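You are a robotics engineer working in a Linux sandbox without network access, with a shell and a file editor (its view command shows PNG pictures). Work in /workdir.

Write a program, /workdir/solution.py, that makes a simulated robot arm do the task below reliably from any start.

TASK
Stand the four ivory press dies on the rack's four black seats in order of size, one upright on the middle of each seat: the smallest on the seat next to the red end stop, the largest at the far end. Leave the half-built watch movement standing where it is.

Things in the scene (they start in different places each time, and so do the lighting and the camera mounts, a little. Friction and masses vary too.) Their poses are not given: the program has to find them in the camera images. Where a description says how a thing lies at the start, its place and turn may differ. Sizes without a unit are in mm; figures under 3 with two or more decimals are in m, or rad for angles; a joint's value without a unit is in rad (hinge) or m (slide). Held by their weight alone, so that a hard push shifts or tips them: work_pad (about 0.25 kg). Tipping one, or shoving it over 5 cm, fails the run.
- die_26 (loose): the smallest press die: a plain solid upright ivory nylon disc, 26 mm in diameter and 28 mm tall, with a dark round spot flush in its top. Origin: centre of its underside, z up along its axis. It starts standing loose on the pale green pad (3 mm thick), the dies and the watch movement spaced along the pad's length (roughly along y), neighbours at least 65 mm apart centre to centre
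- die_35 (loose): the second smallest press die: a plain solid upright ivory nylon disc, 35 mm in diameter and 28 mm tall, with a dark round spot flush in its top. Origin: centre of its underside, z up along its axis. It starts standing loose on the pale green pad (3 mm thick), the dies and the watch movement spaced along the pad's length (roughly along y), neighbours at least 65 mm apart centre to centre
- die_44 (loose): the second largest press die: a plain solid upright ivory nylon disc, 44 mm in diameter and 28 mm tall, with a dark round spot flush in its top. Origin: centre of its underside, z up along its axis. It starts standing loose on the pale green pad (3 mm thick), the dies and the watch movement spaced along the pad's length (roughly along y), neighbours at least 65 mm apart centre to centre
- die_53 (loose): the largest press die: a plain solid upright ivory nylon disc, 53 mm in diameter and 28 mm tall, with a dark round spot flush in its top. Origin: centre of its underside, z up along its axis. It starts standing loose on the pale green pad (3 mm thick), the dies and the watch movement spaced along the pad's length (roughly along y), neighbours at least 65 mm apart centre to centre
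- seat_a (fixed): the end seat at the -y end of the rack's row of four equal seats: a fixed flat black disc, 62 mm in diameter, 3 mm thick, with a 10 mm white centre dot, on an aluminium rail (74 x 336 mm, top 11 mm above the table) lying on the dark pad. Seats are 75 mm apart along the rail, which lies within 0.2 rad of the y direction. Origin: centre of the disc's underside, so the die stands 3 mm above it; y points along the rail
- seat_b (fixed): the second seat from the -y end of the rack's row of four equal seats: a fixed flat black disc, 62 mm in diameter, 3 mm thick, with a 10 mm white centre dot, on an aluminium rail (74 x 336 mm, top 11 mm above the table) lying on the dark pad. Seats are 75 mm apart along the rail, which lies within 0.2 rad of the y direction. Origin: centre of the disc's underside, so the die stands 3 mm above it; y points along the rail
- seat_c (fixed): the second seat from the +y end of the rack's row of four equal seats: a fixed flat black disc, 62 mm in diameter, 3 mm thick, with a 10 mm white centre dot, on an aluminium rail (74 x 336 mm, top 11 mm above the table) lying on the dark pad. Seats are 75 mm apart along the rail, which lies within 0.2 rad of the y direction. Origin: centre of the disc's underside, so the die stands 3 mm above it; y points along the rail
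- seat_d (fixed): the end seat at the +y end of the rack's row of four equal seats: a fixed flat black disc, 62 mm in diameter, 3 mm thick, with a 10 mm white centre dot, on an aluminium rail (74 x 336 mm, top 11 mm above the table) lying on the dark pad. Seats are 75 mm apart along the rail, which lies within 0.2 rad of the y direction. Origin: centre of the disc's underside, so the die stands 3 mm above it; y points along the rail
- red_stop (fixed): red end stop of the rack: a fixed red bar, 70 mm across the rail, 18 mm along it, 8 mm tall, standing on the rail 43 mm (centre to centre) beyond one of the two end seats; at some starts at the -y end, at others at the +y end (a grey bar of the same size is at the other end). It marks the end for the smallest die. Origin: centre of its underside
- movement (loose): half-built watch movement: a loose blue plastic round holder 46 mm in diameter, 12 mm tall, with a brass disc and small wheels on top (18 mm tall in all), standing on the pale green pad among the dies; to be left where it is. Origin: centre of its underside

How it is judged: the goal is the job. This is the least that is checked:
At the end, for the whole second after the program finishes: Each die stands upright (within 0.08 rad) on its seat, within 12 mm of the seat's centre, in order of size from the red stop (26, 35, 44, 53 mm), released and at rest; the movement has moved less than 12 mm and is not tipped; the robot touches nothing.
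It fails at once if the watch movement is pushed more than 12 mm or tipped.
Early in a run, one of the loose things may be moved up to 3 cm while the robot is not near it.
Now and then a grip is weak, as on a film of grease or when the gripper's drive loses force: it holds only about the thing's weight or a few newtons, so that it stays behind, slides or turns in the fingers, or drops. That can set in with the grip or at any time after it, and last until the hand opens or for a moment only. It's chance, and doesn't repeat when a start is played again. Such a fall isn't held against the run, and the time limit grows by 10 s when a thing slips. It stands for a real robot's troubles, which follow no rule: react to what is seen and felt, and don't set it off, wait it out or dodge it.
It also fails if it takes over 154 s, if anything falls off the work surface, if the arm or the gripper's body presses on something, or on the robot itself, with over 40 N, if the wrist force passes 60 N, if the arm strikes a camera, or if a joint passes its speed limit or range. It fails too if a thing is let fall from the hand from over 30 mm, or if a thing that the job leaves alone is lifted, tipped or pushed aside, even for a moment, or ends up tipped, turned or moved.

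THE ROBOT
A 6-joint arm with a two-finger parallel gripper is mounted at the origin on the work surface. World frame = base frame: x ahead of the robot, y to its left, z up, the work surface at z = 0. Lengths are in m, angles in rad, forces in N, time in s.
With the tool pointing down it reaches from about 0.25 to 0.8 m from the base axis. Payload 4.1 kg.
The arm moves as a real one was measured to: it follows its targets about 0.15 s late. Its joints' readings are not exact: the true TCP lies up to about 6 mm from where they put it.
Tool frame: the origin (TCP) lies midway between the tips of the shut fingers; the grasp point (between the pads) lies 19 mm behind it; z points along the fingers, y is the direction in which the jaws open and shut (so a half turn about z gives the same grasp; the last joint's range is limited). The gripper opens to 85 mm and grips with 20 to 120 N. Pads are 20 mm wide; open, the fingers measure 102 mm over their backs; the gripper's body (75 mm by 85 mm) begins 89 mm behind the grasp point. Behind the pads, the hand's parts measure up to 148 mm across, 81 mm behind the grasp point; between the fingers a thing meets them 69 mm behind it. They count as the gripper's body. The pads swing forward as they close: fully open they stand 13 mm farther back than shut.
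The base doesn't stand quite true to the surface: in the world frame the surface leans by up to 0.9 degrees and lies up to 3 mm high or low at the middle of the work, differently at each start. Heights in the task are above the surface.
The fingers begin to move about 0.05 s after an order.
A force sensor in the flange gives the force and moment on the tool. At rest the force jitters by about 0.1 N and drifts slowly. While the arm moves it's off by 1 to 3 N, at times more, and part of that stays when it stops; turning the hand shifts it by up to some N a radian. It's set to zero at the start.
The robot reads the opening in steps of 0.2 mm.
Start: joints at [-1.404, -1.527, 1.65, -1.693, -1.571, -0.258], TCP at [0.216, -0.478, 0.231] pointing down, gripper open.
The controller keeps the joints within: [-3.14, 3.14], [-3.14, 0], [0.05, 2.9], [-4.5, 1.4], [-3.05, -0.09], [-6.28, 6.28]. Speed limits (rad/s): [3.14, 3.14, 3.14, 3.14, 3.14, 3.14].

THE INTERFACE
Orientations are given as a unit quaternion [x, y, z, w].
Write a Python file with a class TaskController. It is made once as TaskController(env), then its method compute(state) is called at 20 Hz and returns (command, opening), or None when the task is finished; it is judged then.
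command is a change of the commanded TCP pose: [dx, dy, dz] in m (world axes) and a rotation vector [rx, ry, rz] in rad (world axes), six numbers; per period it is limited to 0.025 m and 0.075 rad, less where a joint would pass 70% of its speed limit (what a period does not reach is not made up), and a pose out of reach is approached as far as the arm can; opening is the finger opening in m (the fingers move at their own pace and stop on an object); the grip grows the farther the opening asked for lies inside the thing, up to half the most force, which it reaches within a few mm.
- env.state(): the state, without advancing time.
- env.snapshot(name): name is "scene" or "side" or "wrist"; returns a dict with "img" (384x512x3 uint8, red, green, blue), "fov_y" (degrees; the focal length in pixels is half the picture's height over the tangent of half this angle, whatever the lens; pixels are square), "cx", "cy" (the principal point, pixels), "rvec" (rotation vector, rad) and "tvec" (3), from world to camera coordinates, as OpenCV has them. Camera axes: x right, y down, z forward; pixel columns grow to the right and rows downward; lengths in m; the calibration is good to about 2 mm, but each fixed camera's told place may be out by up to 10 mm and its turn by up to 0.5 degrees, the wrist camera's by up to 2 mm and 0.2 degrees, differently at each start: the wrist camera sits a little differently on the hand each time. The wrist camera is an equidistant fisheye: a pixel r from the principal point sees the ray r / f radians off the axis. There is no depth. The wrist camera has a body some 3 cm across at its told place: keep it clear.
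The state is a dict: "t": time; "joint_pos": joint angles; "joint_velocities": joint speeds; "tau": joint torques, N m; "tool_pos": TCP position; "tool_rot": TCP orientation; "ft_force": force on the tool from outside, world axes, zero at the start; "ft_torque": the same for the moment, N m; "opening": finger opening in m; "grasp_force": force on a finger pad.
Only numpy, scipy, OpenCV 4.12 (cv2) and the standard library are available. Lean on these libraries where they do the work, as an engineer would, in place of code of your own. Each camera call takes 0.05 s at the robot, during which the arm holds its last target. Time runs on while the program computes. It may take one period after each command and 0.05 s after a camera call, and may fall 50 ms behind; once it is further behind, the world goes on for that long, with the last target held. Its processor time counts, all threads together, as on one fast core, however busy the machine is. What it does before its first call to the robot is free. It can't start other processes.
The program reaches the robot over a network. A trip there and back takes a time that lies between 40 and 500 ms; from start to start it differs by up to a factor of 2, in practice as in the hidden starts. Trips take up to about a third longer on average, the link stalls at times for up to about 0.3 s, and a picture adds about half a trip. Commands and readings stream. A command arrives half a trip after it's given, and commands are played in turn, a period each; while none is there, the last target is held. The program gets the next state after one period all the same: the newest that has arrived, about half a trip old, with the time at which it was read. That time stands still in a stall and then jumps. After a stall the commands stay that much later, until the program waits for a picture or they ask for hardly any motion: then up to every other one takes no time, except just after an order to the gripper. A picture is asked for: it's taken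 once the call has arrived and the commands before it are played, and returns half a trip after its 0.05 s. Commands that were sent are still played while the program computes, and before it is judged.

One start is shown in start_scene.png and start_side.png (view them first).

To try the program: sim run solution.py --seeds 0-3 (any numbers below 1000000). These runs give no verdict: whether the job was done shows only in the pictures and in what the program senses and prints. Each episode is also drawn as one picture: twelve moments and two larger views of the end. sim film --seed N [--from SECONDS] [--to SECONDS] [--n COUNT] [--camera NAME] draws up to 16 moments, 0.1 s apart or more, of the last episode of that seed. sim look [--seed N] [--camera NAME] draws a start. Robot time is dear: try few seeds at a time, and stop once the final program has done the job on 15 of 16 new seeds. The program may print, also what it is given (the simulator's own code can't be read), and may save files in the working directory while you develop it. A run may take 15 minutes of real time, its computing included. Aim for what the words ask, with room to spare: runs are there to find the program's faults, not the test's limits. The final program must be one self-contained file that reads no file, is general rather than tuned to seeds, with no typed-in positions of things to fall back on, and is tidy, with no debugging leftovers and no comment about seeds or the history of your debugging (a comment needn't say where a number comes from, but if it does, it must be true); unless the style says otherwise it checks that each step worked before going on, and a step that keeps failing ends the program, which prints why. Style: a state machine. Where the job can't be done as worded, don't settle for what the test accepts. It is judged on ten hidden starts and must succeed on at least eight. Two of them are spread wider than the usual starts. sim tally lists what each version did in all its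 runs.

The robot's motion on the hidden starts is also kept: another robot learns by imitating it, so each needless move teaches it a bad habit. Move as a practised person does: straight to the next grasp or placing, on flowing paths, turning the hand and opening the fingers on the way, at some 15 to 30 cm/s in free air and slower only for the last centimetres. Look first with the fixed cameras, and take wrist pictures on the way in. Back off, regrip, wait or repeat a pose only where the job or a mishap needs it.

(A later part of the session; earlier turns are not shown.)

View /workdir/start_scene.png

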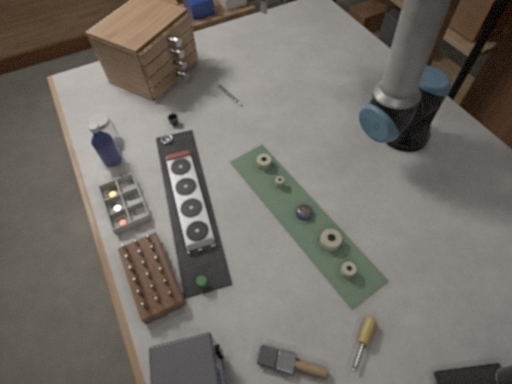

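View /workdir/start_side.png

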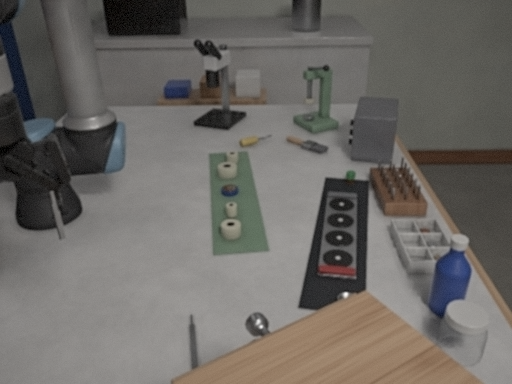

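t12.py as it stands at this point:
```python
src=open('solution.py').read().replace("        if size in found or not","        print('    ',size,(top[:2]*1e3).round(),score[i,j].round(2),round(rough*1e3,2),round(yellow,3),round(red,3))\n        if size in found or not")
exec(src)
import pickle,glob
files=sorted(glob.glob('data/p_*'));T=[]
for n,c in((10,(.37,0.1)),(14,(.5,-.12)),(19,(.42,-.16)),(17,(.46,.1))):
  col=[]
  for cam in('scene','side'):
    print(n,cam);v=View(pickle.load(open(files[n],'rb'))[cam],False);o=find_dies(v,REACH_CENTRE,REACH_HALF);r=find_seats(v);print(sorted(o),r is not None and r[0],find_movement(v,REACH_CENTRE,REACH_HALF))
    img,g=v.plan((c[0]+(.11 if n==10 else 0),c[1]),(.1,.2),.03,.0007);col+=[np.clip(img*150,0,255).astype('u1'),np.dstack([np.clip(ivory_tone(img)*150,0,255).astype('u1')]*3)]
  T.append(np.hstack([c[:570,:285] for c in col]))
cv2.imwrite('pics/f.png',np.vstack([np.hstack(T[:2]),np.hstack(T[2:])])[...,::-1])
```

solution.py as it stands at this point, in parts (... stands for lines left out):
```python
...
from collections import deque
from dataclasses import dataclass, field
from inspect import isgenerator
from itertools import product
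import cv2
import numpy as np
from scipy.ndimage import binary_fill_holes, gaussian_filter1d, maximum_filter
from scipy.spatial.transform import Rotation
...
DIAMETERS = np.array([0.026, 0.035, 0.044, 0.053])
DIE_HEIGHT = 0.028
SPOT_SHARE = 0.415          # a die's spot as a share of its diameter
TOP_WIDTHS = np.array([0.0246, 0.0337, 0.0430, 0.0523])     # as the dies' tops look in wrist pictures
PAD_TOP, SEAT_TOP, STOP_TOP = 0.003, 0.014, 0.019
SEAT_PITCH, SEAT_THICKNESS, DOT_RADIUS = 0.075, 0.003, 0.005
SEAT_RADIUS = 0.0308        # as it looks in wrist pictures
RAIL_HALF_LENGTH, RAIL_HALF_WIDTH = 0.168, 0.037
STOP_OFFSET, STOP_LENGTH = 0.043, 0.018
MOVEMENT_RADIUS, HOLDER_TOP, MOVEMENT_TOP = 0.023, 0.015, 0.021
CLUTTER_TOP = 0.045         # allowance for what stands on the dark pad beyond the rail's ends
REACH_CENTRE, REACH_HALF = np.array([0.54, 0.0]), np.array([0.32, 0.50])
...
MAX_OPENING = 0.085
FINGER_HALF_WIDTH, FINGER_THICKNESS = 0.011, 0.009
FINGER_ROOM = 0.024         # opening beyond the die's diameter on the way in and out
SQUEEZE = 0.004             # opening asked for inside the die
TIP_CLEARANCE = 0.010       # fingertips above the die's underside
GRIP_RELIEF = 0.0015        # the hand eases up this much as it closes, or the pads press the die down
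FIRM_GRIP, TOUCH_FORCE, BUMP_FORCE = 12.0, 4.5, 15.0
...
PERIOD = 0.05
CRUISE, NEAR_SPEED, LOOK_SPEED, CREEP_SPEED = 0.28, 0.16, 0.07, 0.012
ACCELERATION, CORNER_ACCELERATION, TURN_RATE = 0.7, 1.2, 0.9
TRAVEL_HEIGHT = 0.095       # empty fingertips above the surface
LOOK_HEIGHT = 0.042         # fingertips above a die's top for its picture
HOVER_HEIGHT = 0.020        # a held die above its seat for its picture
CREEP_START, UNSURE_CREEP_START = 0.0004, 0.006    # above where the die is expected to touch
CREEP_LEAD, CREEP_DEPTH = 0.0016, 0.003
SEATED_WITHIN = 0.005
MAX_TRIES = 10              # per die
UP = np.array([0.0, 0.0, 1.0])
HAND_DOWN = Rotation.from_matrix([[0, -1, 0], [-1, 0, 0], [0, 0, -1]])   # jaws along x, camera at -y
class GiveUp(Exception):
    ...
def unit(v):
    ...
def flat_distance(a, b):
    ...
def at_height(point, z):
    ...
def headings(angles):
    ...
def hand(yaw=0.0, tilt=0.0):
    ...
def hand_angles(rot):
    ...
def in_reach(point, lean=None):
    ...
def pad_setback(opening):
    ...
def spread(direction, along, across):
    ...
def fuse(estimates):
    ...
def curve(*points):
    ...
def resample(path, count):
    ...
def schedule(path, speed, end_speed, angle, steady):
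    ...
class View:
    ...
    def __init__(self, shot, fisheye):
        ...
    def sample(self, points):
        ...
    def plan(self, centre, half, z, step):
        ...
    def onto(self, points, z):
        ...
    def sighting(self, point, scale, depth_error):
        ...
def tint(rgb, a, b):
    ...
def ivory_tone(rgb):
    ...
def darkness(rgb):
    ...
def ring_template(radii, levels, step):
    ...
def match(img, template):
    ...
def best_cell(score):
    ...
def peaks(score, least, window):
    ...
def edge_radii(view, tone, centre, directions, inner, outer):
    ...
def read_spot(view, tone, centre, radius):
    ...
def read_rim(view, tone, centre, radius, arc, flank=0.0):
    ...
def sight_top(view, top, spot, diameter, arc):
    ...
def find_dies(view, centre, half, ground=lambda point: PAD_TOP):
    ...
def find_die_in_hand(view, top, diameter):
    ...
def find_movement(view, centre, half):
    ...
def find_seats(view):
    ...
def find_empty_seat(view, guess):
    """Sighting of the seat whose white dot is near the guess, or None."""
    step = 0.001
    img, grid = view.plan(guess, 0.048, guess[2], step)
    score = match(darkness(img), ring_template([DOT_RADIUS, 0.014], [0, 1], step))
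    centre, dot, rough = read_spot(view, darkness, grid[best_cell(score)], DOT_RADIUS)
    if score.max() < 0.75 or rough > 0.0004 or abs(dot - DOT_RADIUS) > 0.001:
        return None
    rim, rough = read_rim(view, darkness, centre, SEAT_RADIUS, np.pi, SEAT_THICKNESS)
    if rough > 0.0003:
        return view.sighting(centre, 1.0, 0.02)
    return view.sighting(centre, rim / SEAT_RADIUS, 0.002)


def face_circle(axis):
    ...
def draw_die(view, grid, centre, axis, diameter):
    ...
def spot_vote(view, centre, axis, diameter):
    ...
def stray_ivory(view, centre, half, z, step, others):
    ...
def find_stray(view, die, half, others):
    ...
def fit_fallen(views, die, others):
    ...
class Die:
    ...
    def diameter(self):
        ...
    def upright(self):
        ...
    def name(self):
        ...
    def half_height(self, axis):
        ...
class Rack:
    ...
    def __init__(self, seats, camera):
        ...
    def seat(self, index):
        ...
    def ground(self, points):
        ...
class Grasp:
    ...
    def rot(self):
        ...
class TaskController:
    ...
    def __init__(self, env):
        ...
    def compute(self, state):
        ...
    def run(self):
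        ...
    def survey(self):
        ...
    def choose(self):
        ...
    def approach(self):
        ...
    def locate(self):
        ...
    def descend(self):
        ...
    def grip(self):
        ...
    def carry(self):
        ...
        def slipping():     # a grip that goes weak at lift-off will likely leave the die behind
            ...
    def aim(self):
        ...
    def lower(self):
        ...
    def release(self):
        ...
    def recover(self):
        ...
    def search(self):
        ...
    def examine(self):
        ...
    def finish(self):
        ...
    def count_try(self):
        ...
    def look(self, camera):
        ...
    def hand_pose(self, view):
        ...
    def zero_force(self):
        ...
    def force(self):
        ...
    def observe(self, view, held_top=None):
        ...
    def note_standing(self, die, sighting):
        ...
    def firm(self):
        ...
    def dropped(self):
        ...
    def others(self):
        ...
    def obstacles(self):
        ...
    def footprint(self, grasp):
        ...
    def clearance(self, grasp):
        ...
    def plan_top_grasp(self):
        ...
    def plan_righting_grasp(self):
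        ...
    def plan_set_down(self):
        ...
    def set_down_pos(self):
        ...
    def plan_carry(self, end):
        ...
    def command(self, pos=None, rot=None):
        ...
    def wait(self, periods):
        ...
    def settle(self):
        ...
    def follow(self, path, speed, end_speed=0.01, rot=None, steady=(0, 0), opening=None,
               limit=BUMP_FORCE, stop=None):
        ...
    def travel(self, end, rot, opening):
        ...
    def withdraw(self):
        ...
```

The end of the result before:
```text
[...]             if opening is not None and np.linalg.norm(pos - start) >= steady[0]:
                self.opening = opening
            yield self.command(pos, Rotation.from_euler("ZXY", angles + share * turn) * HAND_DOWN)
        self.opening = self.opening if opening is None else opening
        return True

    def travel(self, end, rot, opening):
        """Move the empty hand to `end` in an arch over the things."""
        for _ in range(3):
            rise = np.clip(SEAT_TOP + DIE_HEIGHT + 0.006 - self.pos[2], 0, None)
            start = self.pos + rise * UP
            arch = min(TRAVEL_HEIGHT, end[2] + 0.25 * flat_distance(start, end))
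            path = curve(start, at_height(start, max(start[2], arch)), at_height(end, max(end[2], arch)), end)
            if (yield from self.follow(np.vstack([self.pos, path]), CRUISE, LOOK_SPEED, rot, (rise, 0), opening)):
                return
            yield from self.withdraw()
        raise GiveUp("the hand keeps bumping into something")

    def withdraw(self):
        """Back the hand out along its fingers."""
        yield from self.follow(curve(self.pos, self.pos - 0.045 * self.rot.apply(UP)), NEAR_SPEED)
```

```bash
cd /workdir; sim run solution.py --seeds 200-207 | tee run_a.txt
```

```text
seed 200: ran (33.24 s, 0.11 s of it while the program computed)
  peaks (forces smoothed over 0.04 s; joint_speed as a share of its limit): {'wrist_N': 10.65, 'joint_speed': 0.37}
  printed:
    The 44 mm die slipped out; going back for it
    All four dies stand on their seats
seed 201: ran (28.19 s, 0.17 s of it while the program computed)
  peaks (forces smoothed over 0.04 s; joint_speed as a share of its limit): {'wrist_N': 12.63, 'joint_speed': 0.34}
  printed:
    All four dies stand on their seats
seed 202: ran (27.11 s, 0.1 s of it while the program computed)
  peaks (forces smoothed over 0.04 s; joint_speed as a share of its limit): {'wrist_N': 24.09, 'joint_speed': 0.31}
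  printed:
    All four dies stand on their seats
seed 203: ran (28.36 s, 0.1 s of it while the program computed)
  peaks (forces smoothed over 0.04 s; joint_speed as a share of its limit): {'wrist_N': 14.11, 'joint_speed': 0.3}
  printed:
    All four dies stand on their seats
seed 204: ran (27.7 s, 0.09 s of it while the program computed)
  peaks (forces smoothed over 0.04 s; joint_speed as a share of its limit): {'wrist_N': 13.79, 'joint_speed': 0.3}
  printed:
    All four dies stand on their seats
seed 205: ran (28.26 s, 0.08 s of it while the program computed)
  peaks (forces smoothed over 0.04 s; joint_speed as a share of its limit): {'wrist_N': 12.42, 'joint_speed': 0.32}
  printed:
    All four dies stand on their seats
seed 206: ran (30.22 s, 0.09 s of it while the program computed)
  peaks (forces smoothed over 0.04 s; joint_speed as a share of its limit): {'wrist_N': 14.47, 'joint_speed': 0.42}
  printed:
    The 53 mm die has shifted in the fingers
    All four dies stand on their seats
seed 207: ran (28.9 s, 0.08 s of it while the program computed)
  peaks (forces smoothed over 0.04 s; joint_speed as a share of its limit): {'wrist_N': 13.08, 'joint_speed': 0.27}
  printed:
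    All four dies stand on their seats
seed 200 drawn, picture: /workdir/pics/film_70_200.png
seed 201 drawn, picture: /workdir/pics/film_70_201.png
seed 202 drawn, picture: /workdir/pics/film_70_202.png
seed 203 drawn, picture: /workdir/pics/film_70_203.png
seed 204 drawn, picture: /workdir/pics/film_70_204.png
seed 205 drawn, picture: /workdir/pics/film_70_205.png
seed 206 drawn, picture: /workdir/pics/film_70_206.png
seed 207 drawn, picture: /workdir/pics/film_70_207.png
8 run
```

```bash
cd /workdir; cat > mont.py <<'E'
import cv2,sys,re,numpy as np
T=[]
for f in re.findall(r'picture: (\S+)',open(sys.argv[1]).read()):
    im=cv2.imread(f);a=cv2.resize(im[40:200,60:230],None,fx=2.4,fy=2.4,interpolation=cv2.INTER_CUBIC);b=cv2.resize(im[490:650,960:1130],None,fx=2.4,fy=2.4,interpolation=cv2.INTER_CUBIC)
    T.append(cv2.putText(np.hstack([a,b,im[675:675+384,150:450]]),f[-7:-4],(5,25),0,.8,(0,0,255),2))
cv2.imwrite('pics/f.png',np.vstack([np.hstack(T[i:i+2]) for i in range(0,len(T),2)]))
E
python3 mont.py run_a.txt
```

View /workdir/pics/f.png

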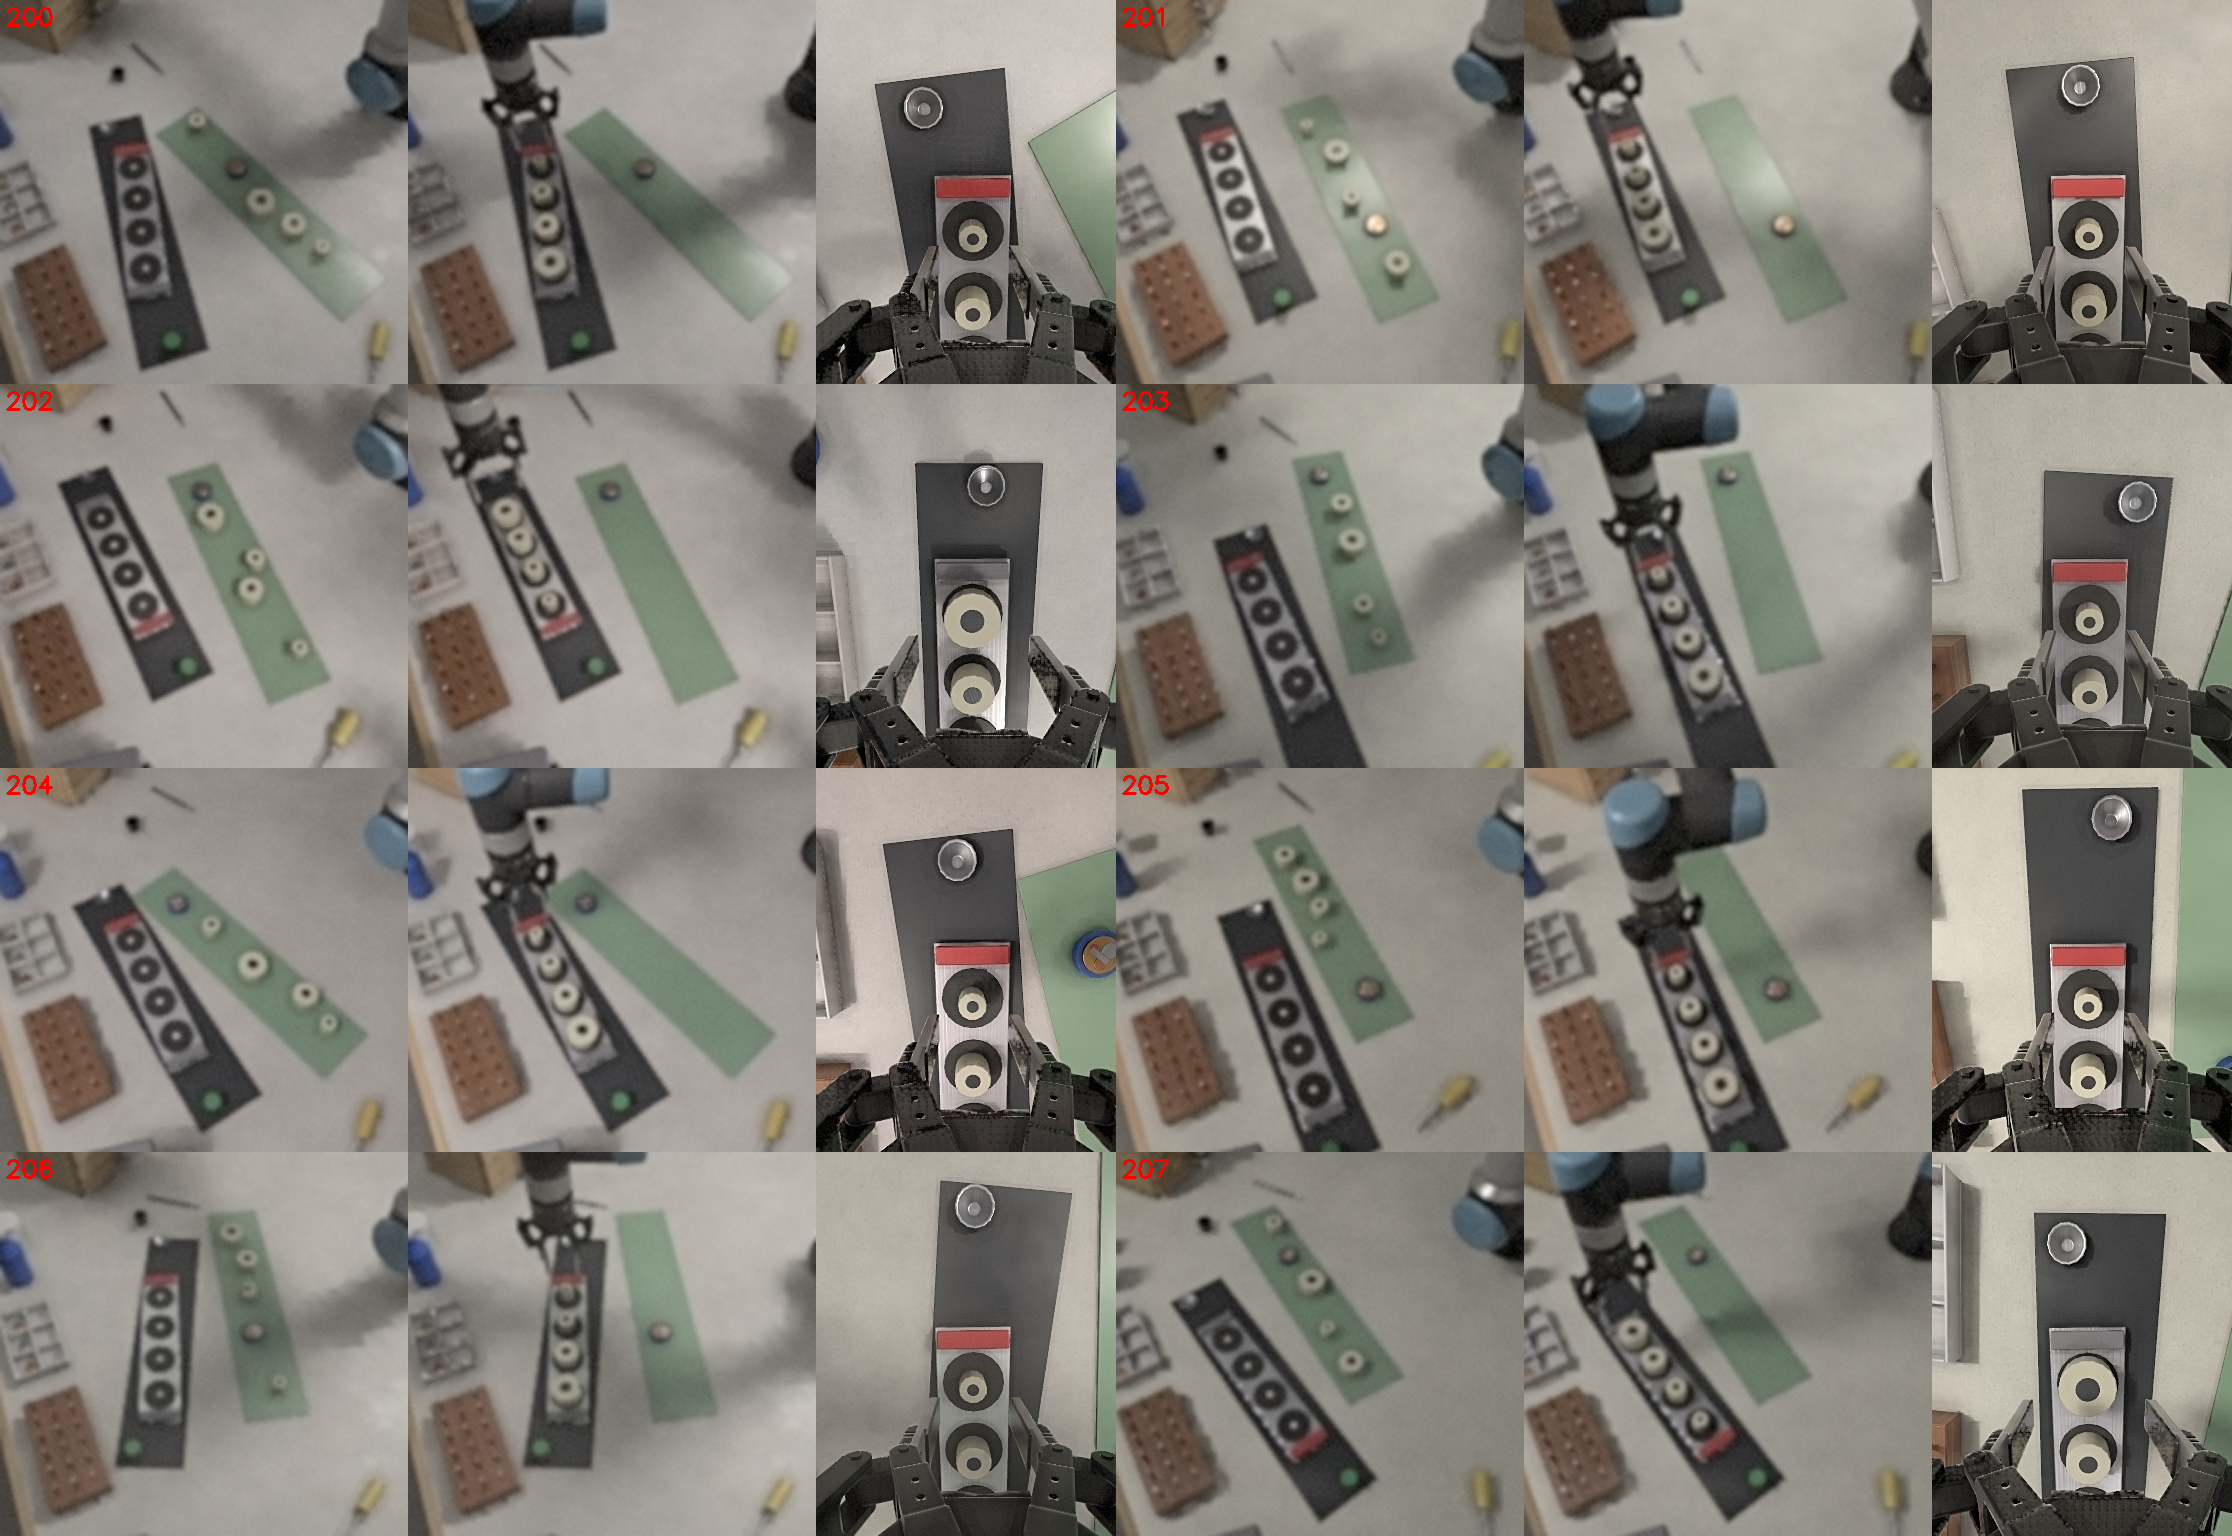

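```bash
cd /workdir; sim run solution.py --seeds 208-215 | tee run_b.txt | grep -v drawn; python3 mont.py run_b.txt
```

View /workdir/pics/f.png

```text
seed 208: ran (29.06 s, 0.1 s of it while the program computed)
  peaks (forces smoothed over 0.04 s; joint_speed as a share of its limit): {'wrist_N': 12.12, 'joint_speed': 0.3}
  printed:
    The 44 mm die slipped out; going back for it
    All four dies stand on their seats
seed 209: ran (29.1 s, 0.09 s of it while the program computed)
  peaks (forces smoothed over 0.04 s; joint_speed as a share of its limit): {'wrist_N': 21.04, 'joint_speed': 0.4}
  printed:
    All four dies stand on their seats
seed 210: ran (25.98 s, 0.11 s of it while the program computed)
  peaks (forces smoothed over 0.04 s; joint_speed as a share of its limit): {'wrist_N': 20.72, 'joint_speed': 0.28}
  printed:
    All four dies stand on their seats
seed 211: ran (24.69 s, 0.1 s of it while the program computed)
  peaks (forces smoothed over 0.04 s; joint_speed as a share of its limit): {'wrist_N': 12.88, 'joint_speed': 0.28}
  printed:
    All four dies stand on their seats
seed 212: ran (28.29 s, 0.08 s of it while the program computed)
  peaks (forces smoothed over 0.04 s; joint_speed as a share of its limit): {'wrist_N': 58.34, 'joint_speed': 0.25}
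  printed:
    No seat shows in the wrist picture; looking from higher up
    The 44 mm die slipped out; going back for it
    All four dies stand on their seats
seed 213: ran (28.62 s, 0.08 s of it while the program computed)
  peaks (forces smoothed over 0.04 s; joint_speed as a share of its limit): {'wrist_N': 22.64, 'joint_speed': 0.31}
  printed:
    All four dies stand on their seats
seed 214: ran (26.17 s, 0.08 s of it while the program computed)
  peaks (forces smoothed over 0.04 s; joint_speed as a share of its limit): {'wrist_N': 14.33, 'joint_speed': 0.29}
  printed:
    All four dies stand on their seats
seed 215: ran (27.17 s, 0.1 s of it while the program computed)
  peaks (forces smoothed over 0.04 s; joint_speed as a share of its limit): {'wrist_N': 13.15, 'joint_speed': 0.34}
  printed:
    All four dies stand on their seats
8 run
```

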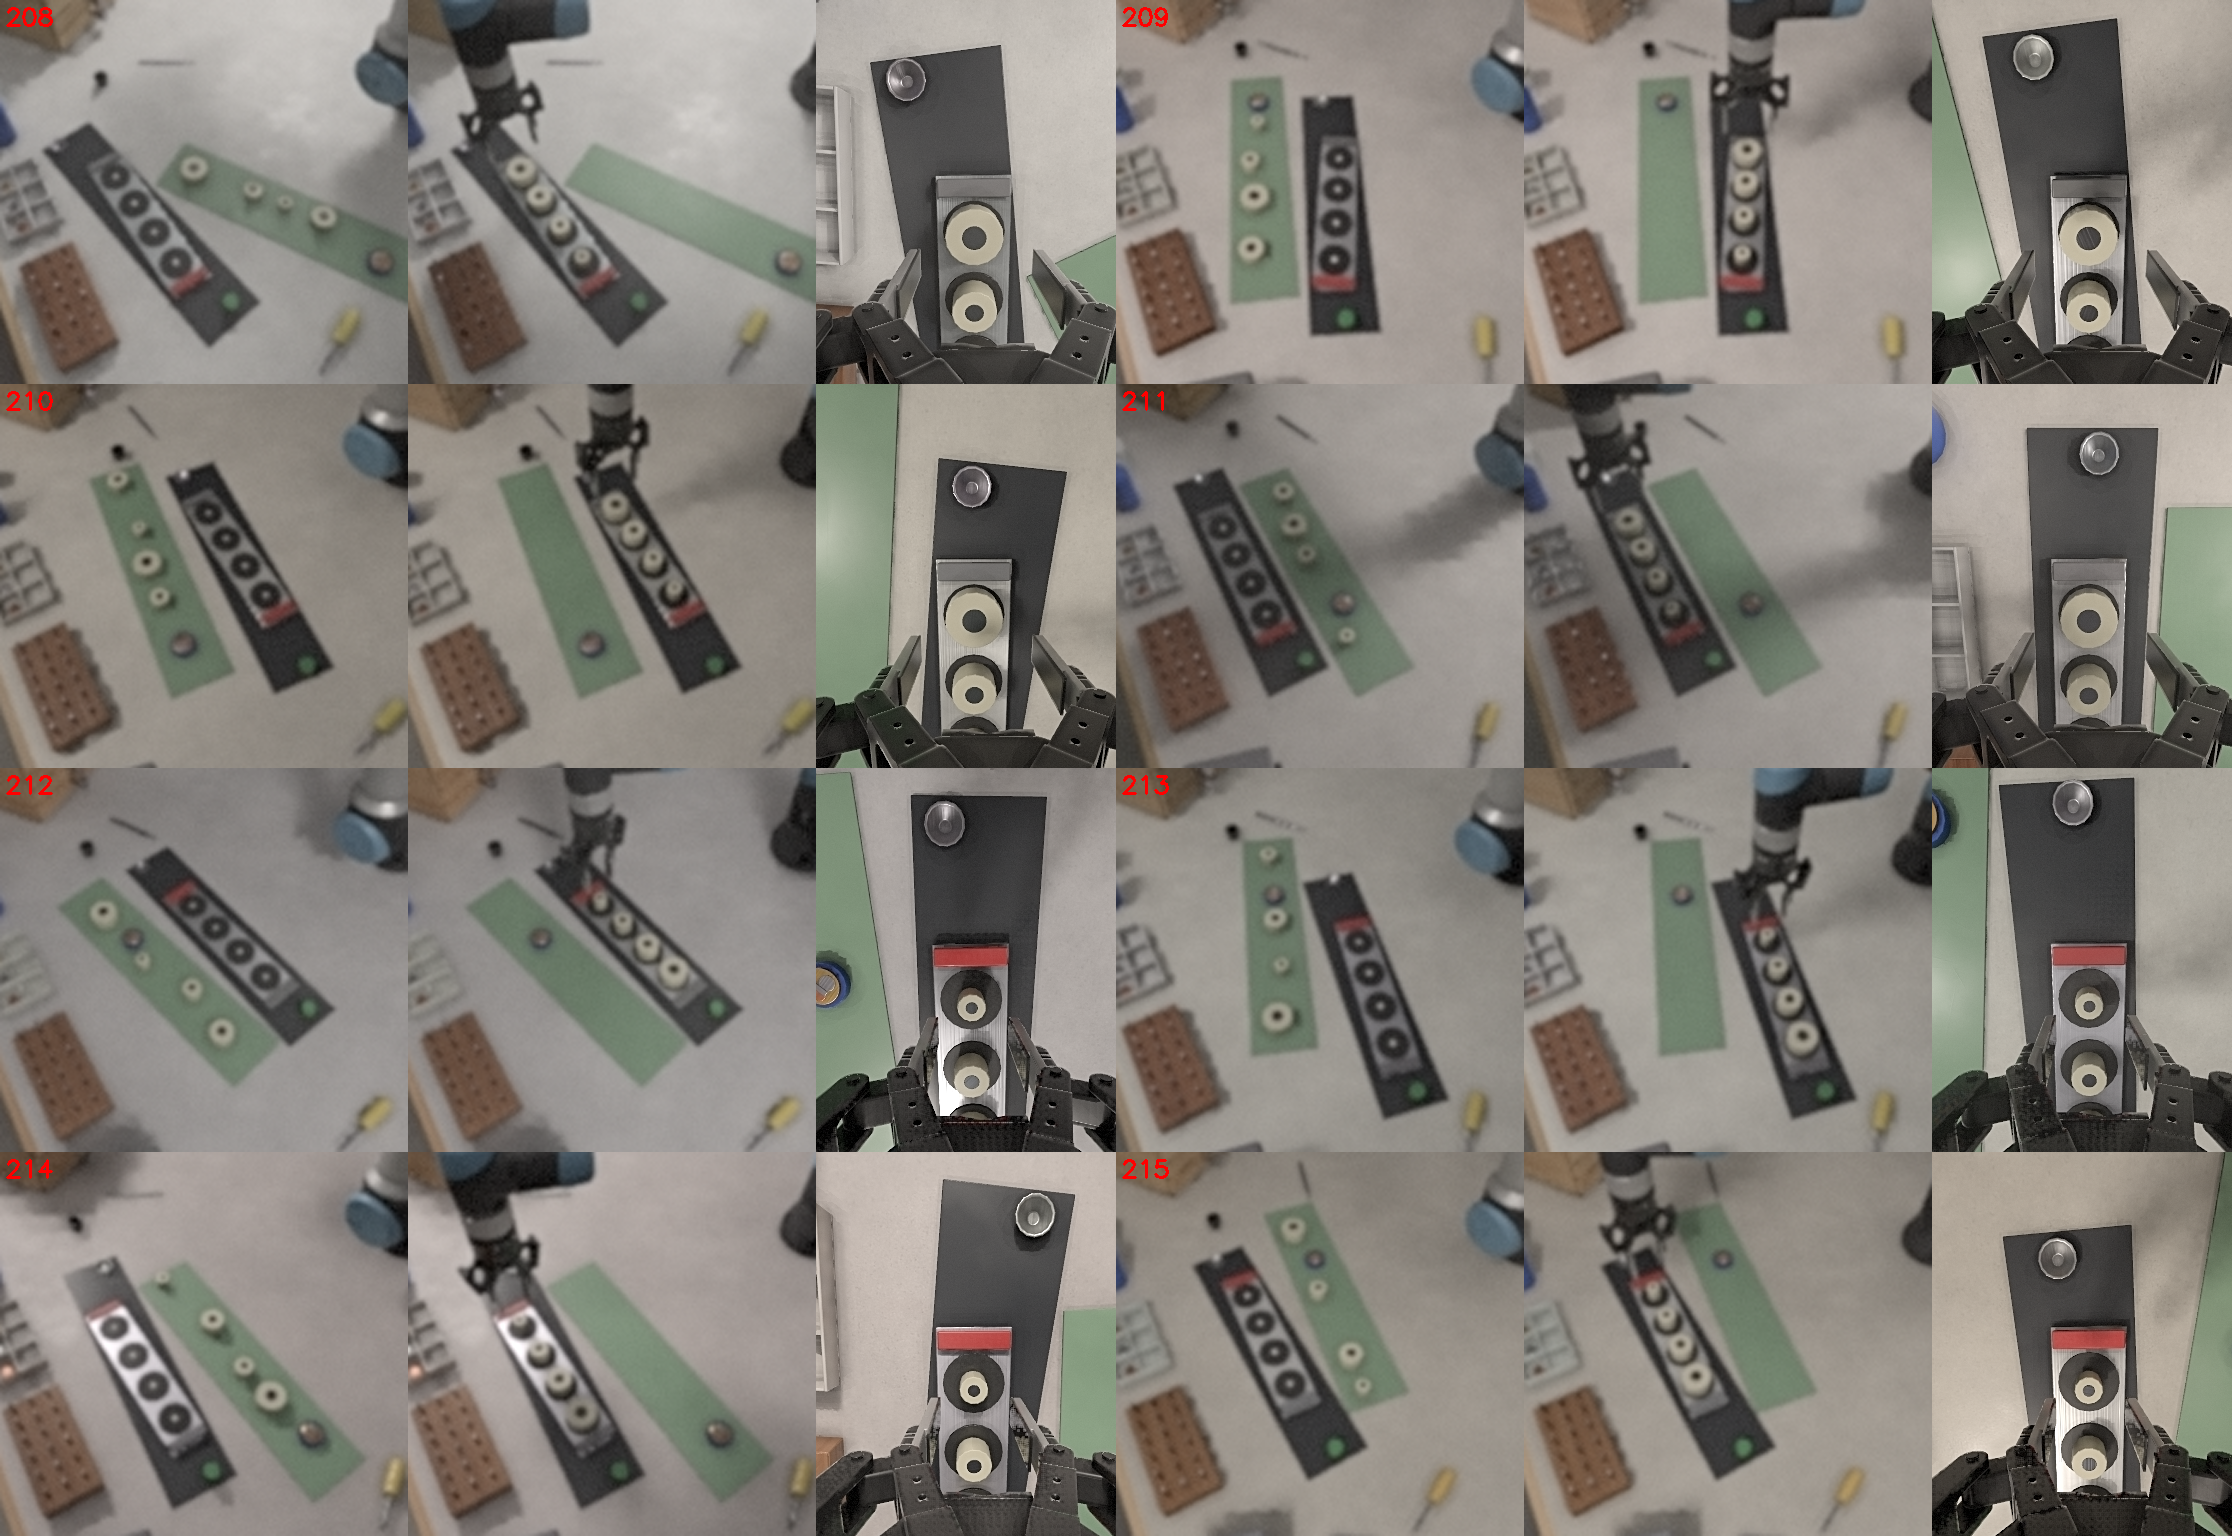

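```bash
cd /workdir; cat solution.py devtail.py > dev.py; sim run dev.py --seeds 212 | grep -v drawn; f=$(ls data/r_* | tail -1); cat > t13.py <<'E'
src=open('solution.py').read().replace("    if score.max() < 0.75 or","    print('   dot',(guess*1e3).round(),(centre*1e3).round(1),score.max().round(2),round(rough*1e3,2),round(dot*1e3,2))\n    if score.max() < 0.75 or").replace("    if rough > 0.0003:\n        return view.sighting(centre, 1.0","    print('     rim',round(rim*1e3,2),round(rough*1e3,2))\n    if rough > 0.0003:\n        return view.sighting(centre, 1.0")
exec(src)
import pickle,sys
log,pics=pickle.load(open(sys.argv[1],'rb'));rack=Rack(find_seats(View(pics[1][2],False)),'scene');T=[]
for p in pics[2:10]:
    print(p[1],p[4]);v=View(p[2],True);T.append(p[2]['img'])
    for i in range(4):
        g=rack.seat(i);s=flat_distance(g,v.origin)<.2 and find_empty_seat(v,g)
        if s: rack.sightings.append((i,s));print('     ->',i,s[0]*1e3)
cv2.imwrite('pics/f.png',np.vstack([np.hstack(T[:4]),np.hstack(T[4:])])[...,::-1])
F=np.array([l[0]['ft_force'] for l in log]);n=np.linalg.norm(F,axis=1);print([(round(log[i][0]['t'],1),log[i][3],F[i]) for i in range(1,len(n)-1) if n[i]>9 and n[i]==n[max(i-8,0):i+8].max()])
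E
python3 t13.py $f
```

View /workdir/pics/f.png

```text
seed 212: ran (26.02 s, 0.08 s of it while the program computed)
  peaks (forces smoothed over 0.04 s; joint_speed as a share of its limit): {'wrist_N': 29.11, 'joint_speed': 0.24}
  printed:
    No seat shows in the wrist picture; looking from higher up
    die 3 contact-expected -3.0 hang 5.6 seat 19.0 grip 34 miss [-0.2 -0.6] True
    die 2 contact-expected -0.7 hang 8.0 seat 16.7 grip 32 miss [ 0.  -0.2] True
    die 1 contact-expected +2.6 hang 10.2 seat 17.0 grip 28 miss [0.  0.9] True
    die 0 contact-expected +2.8 hang 10.9 seat 18.0 grip 26 miss [ 0.4 -0.1] True
    All four dies stand on their seats
    data/r_1799215321932672452.pkl
    surv@0.0 choo@0.4 appr@0.4 loca@2.7 desc@3.0 grip@3.6 carr@4.2 aim@6.0 aim@6.5 lowe@6.7 rele@8.2 choo@8.6 appr@8.6 loca@9.8 desc@10.0 grip@10.6 carr@11.1 aim@12.3 lowe@12.5 rele@13.7 choo@14.0 appr@14.0 loca@15.1 desc@15.3 grip@15.9 carr@16.7 aim@17.8 lowe@18.0 rele@18.6 choo@19.0 appr@19.0 loca@20.2 desc@20.4 grip@20.9 carr@21.5 aim@22.5 lowe@22.9 rele@23.5 choo@23.8 fini@23.8
1 run
locate [ 0.64096735 -0.18913487  0.073     ]
grip [ 0.65279349 -0.178945    0.01566075]
aim [0.44264451 0.11653066 0.03962355]
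   dot [ 471. -107.   14.] [ 423.2 -155.4   14. ] 0.0 0.0 4.62
   dot [462. -33.  14.] [473.3 -28.   14. ] 0.78 0.49 4.92
   dot [453.  41.  14.] [463.2  46.6  14. ] 0.9 0.43 5.53
   dot [444. 116.  14.] [472.8 150.1  14. ] 0.4 1.35 5.77
aim [0.44264451 0.11653066 0.05962355]
   dot [ 471. -107.   14.] [ 423.2 -155.4   14. ] 0.0 0.0 4.62
   dot [462. -33.  14.] [440.1 -19.9  14. ] 0.45 0.99 5.36
   dot [453.  41.  14.] [464.2  45.   14. ] 0.94 0.09 5.12
     rim 31.6 0.12
     -> 2 [464.07118948  45.06529189  19.70472675]
   dot [455. 119.  19.] [485.7 132.4  19. ] 0.52 1.35 4.24
release [0.45346564 0.1203119  0.02160497]
   dot [ 482. -104.   19.] [ 433.9 -151.9   18.8] 0.0 0.0 4.62
   dot [473. -29.  19.] [5.016e+02 3.000e-01 1.900e+01] 0.41 1.28 5.66
   dot [464.  45.  19.] [464.3  44.8  19.1] 0.93 0.07 4.96
     rim 30.69 0.1
     -> 2 [464.28681872  44.76340712  18.46699428]
   dot [455. 119.  19.] [490.5  94.7  18.7] 0.48 1.23 4.53
locate [0.58133328 0.16990629 0.073     ]
   dot [473. -30.  19.] [442.8 -10.2  18.7] 0.38 0.8 5.75
   dot [464.  45.  19.] [465.5  44.6  18.8] 0.97 0.39 5.34
     rim 29.94 0.25
     -> 2 [461.99928003  43.13953407  11.52241643]
   dot [455. 119.  16.] [485.  148.8  16.4] 0.44 0.81 5.55
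grip [0.59177018 0.17411865 0.0149647 ]
   dot [473. -30.  16.] [425.  -77.8  16.4] 0.0 0.0 4.62
   dot [464.  45.  16.] [462.1  42.5  16.5] 0.83 0.06 5.06
     rim 30.77 0.01
     -> 2 [461.94074861  42.46361817  16.32684313]
   dot [455. 119.  17.] [483.6 148.7  16.6] 0.41 1.28 4.72
aim [0.46276435 0.04469198 0.04453824]
   dot [ 482. -105.   16.] [511.8 -80.   16.4] 0.41 0.68 5.87
   dot [473. -30.  17.] [472.2 -30.4  16.6] 0.96 0.34 5.4
     rim 30.94 0.13
     -> 1 [472.31528842 -30.32611192  17.55906201]
   dot [464.  45.  17.] [429.3  60.3  17. ] 0.52 1.35 5.67
   dot [455. 119.  17.] [485.6 104.8  16.7] 0.53 0.74 6.23
[(13.8, 'approach', array([-2.77095121, -0.17856532, 16.6348444 ])), (18.7, 'approach', array([-5.09516554,  1.23516449, 26.21403126])), (23.6, 'finish', array([-5.17343584,  2.01415092, 28.95316902]))]
```

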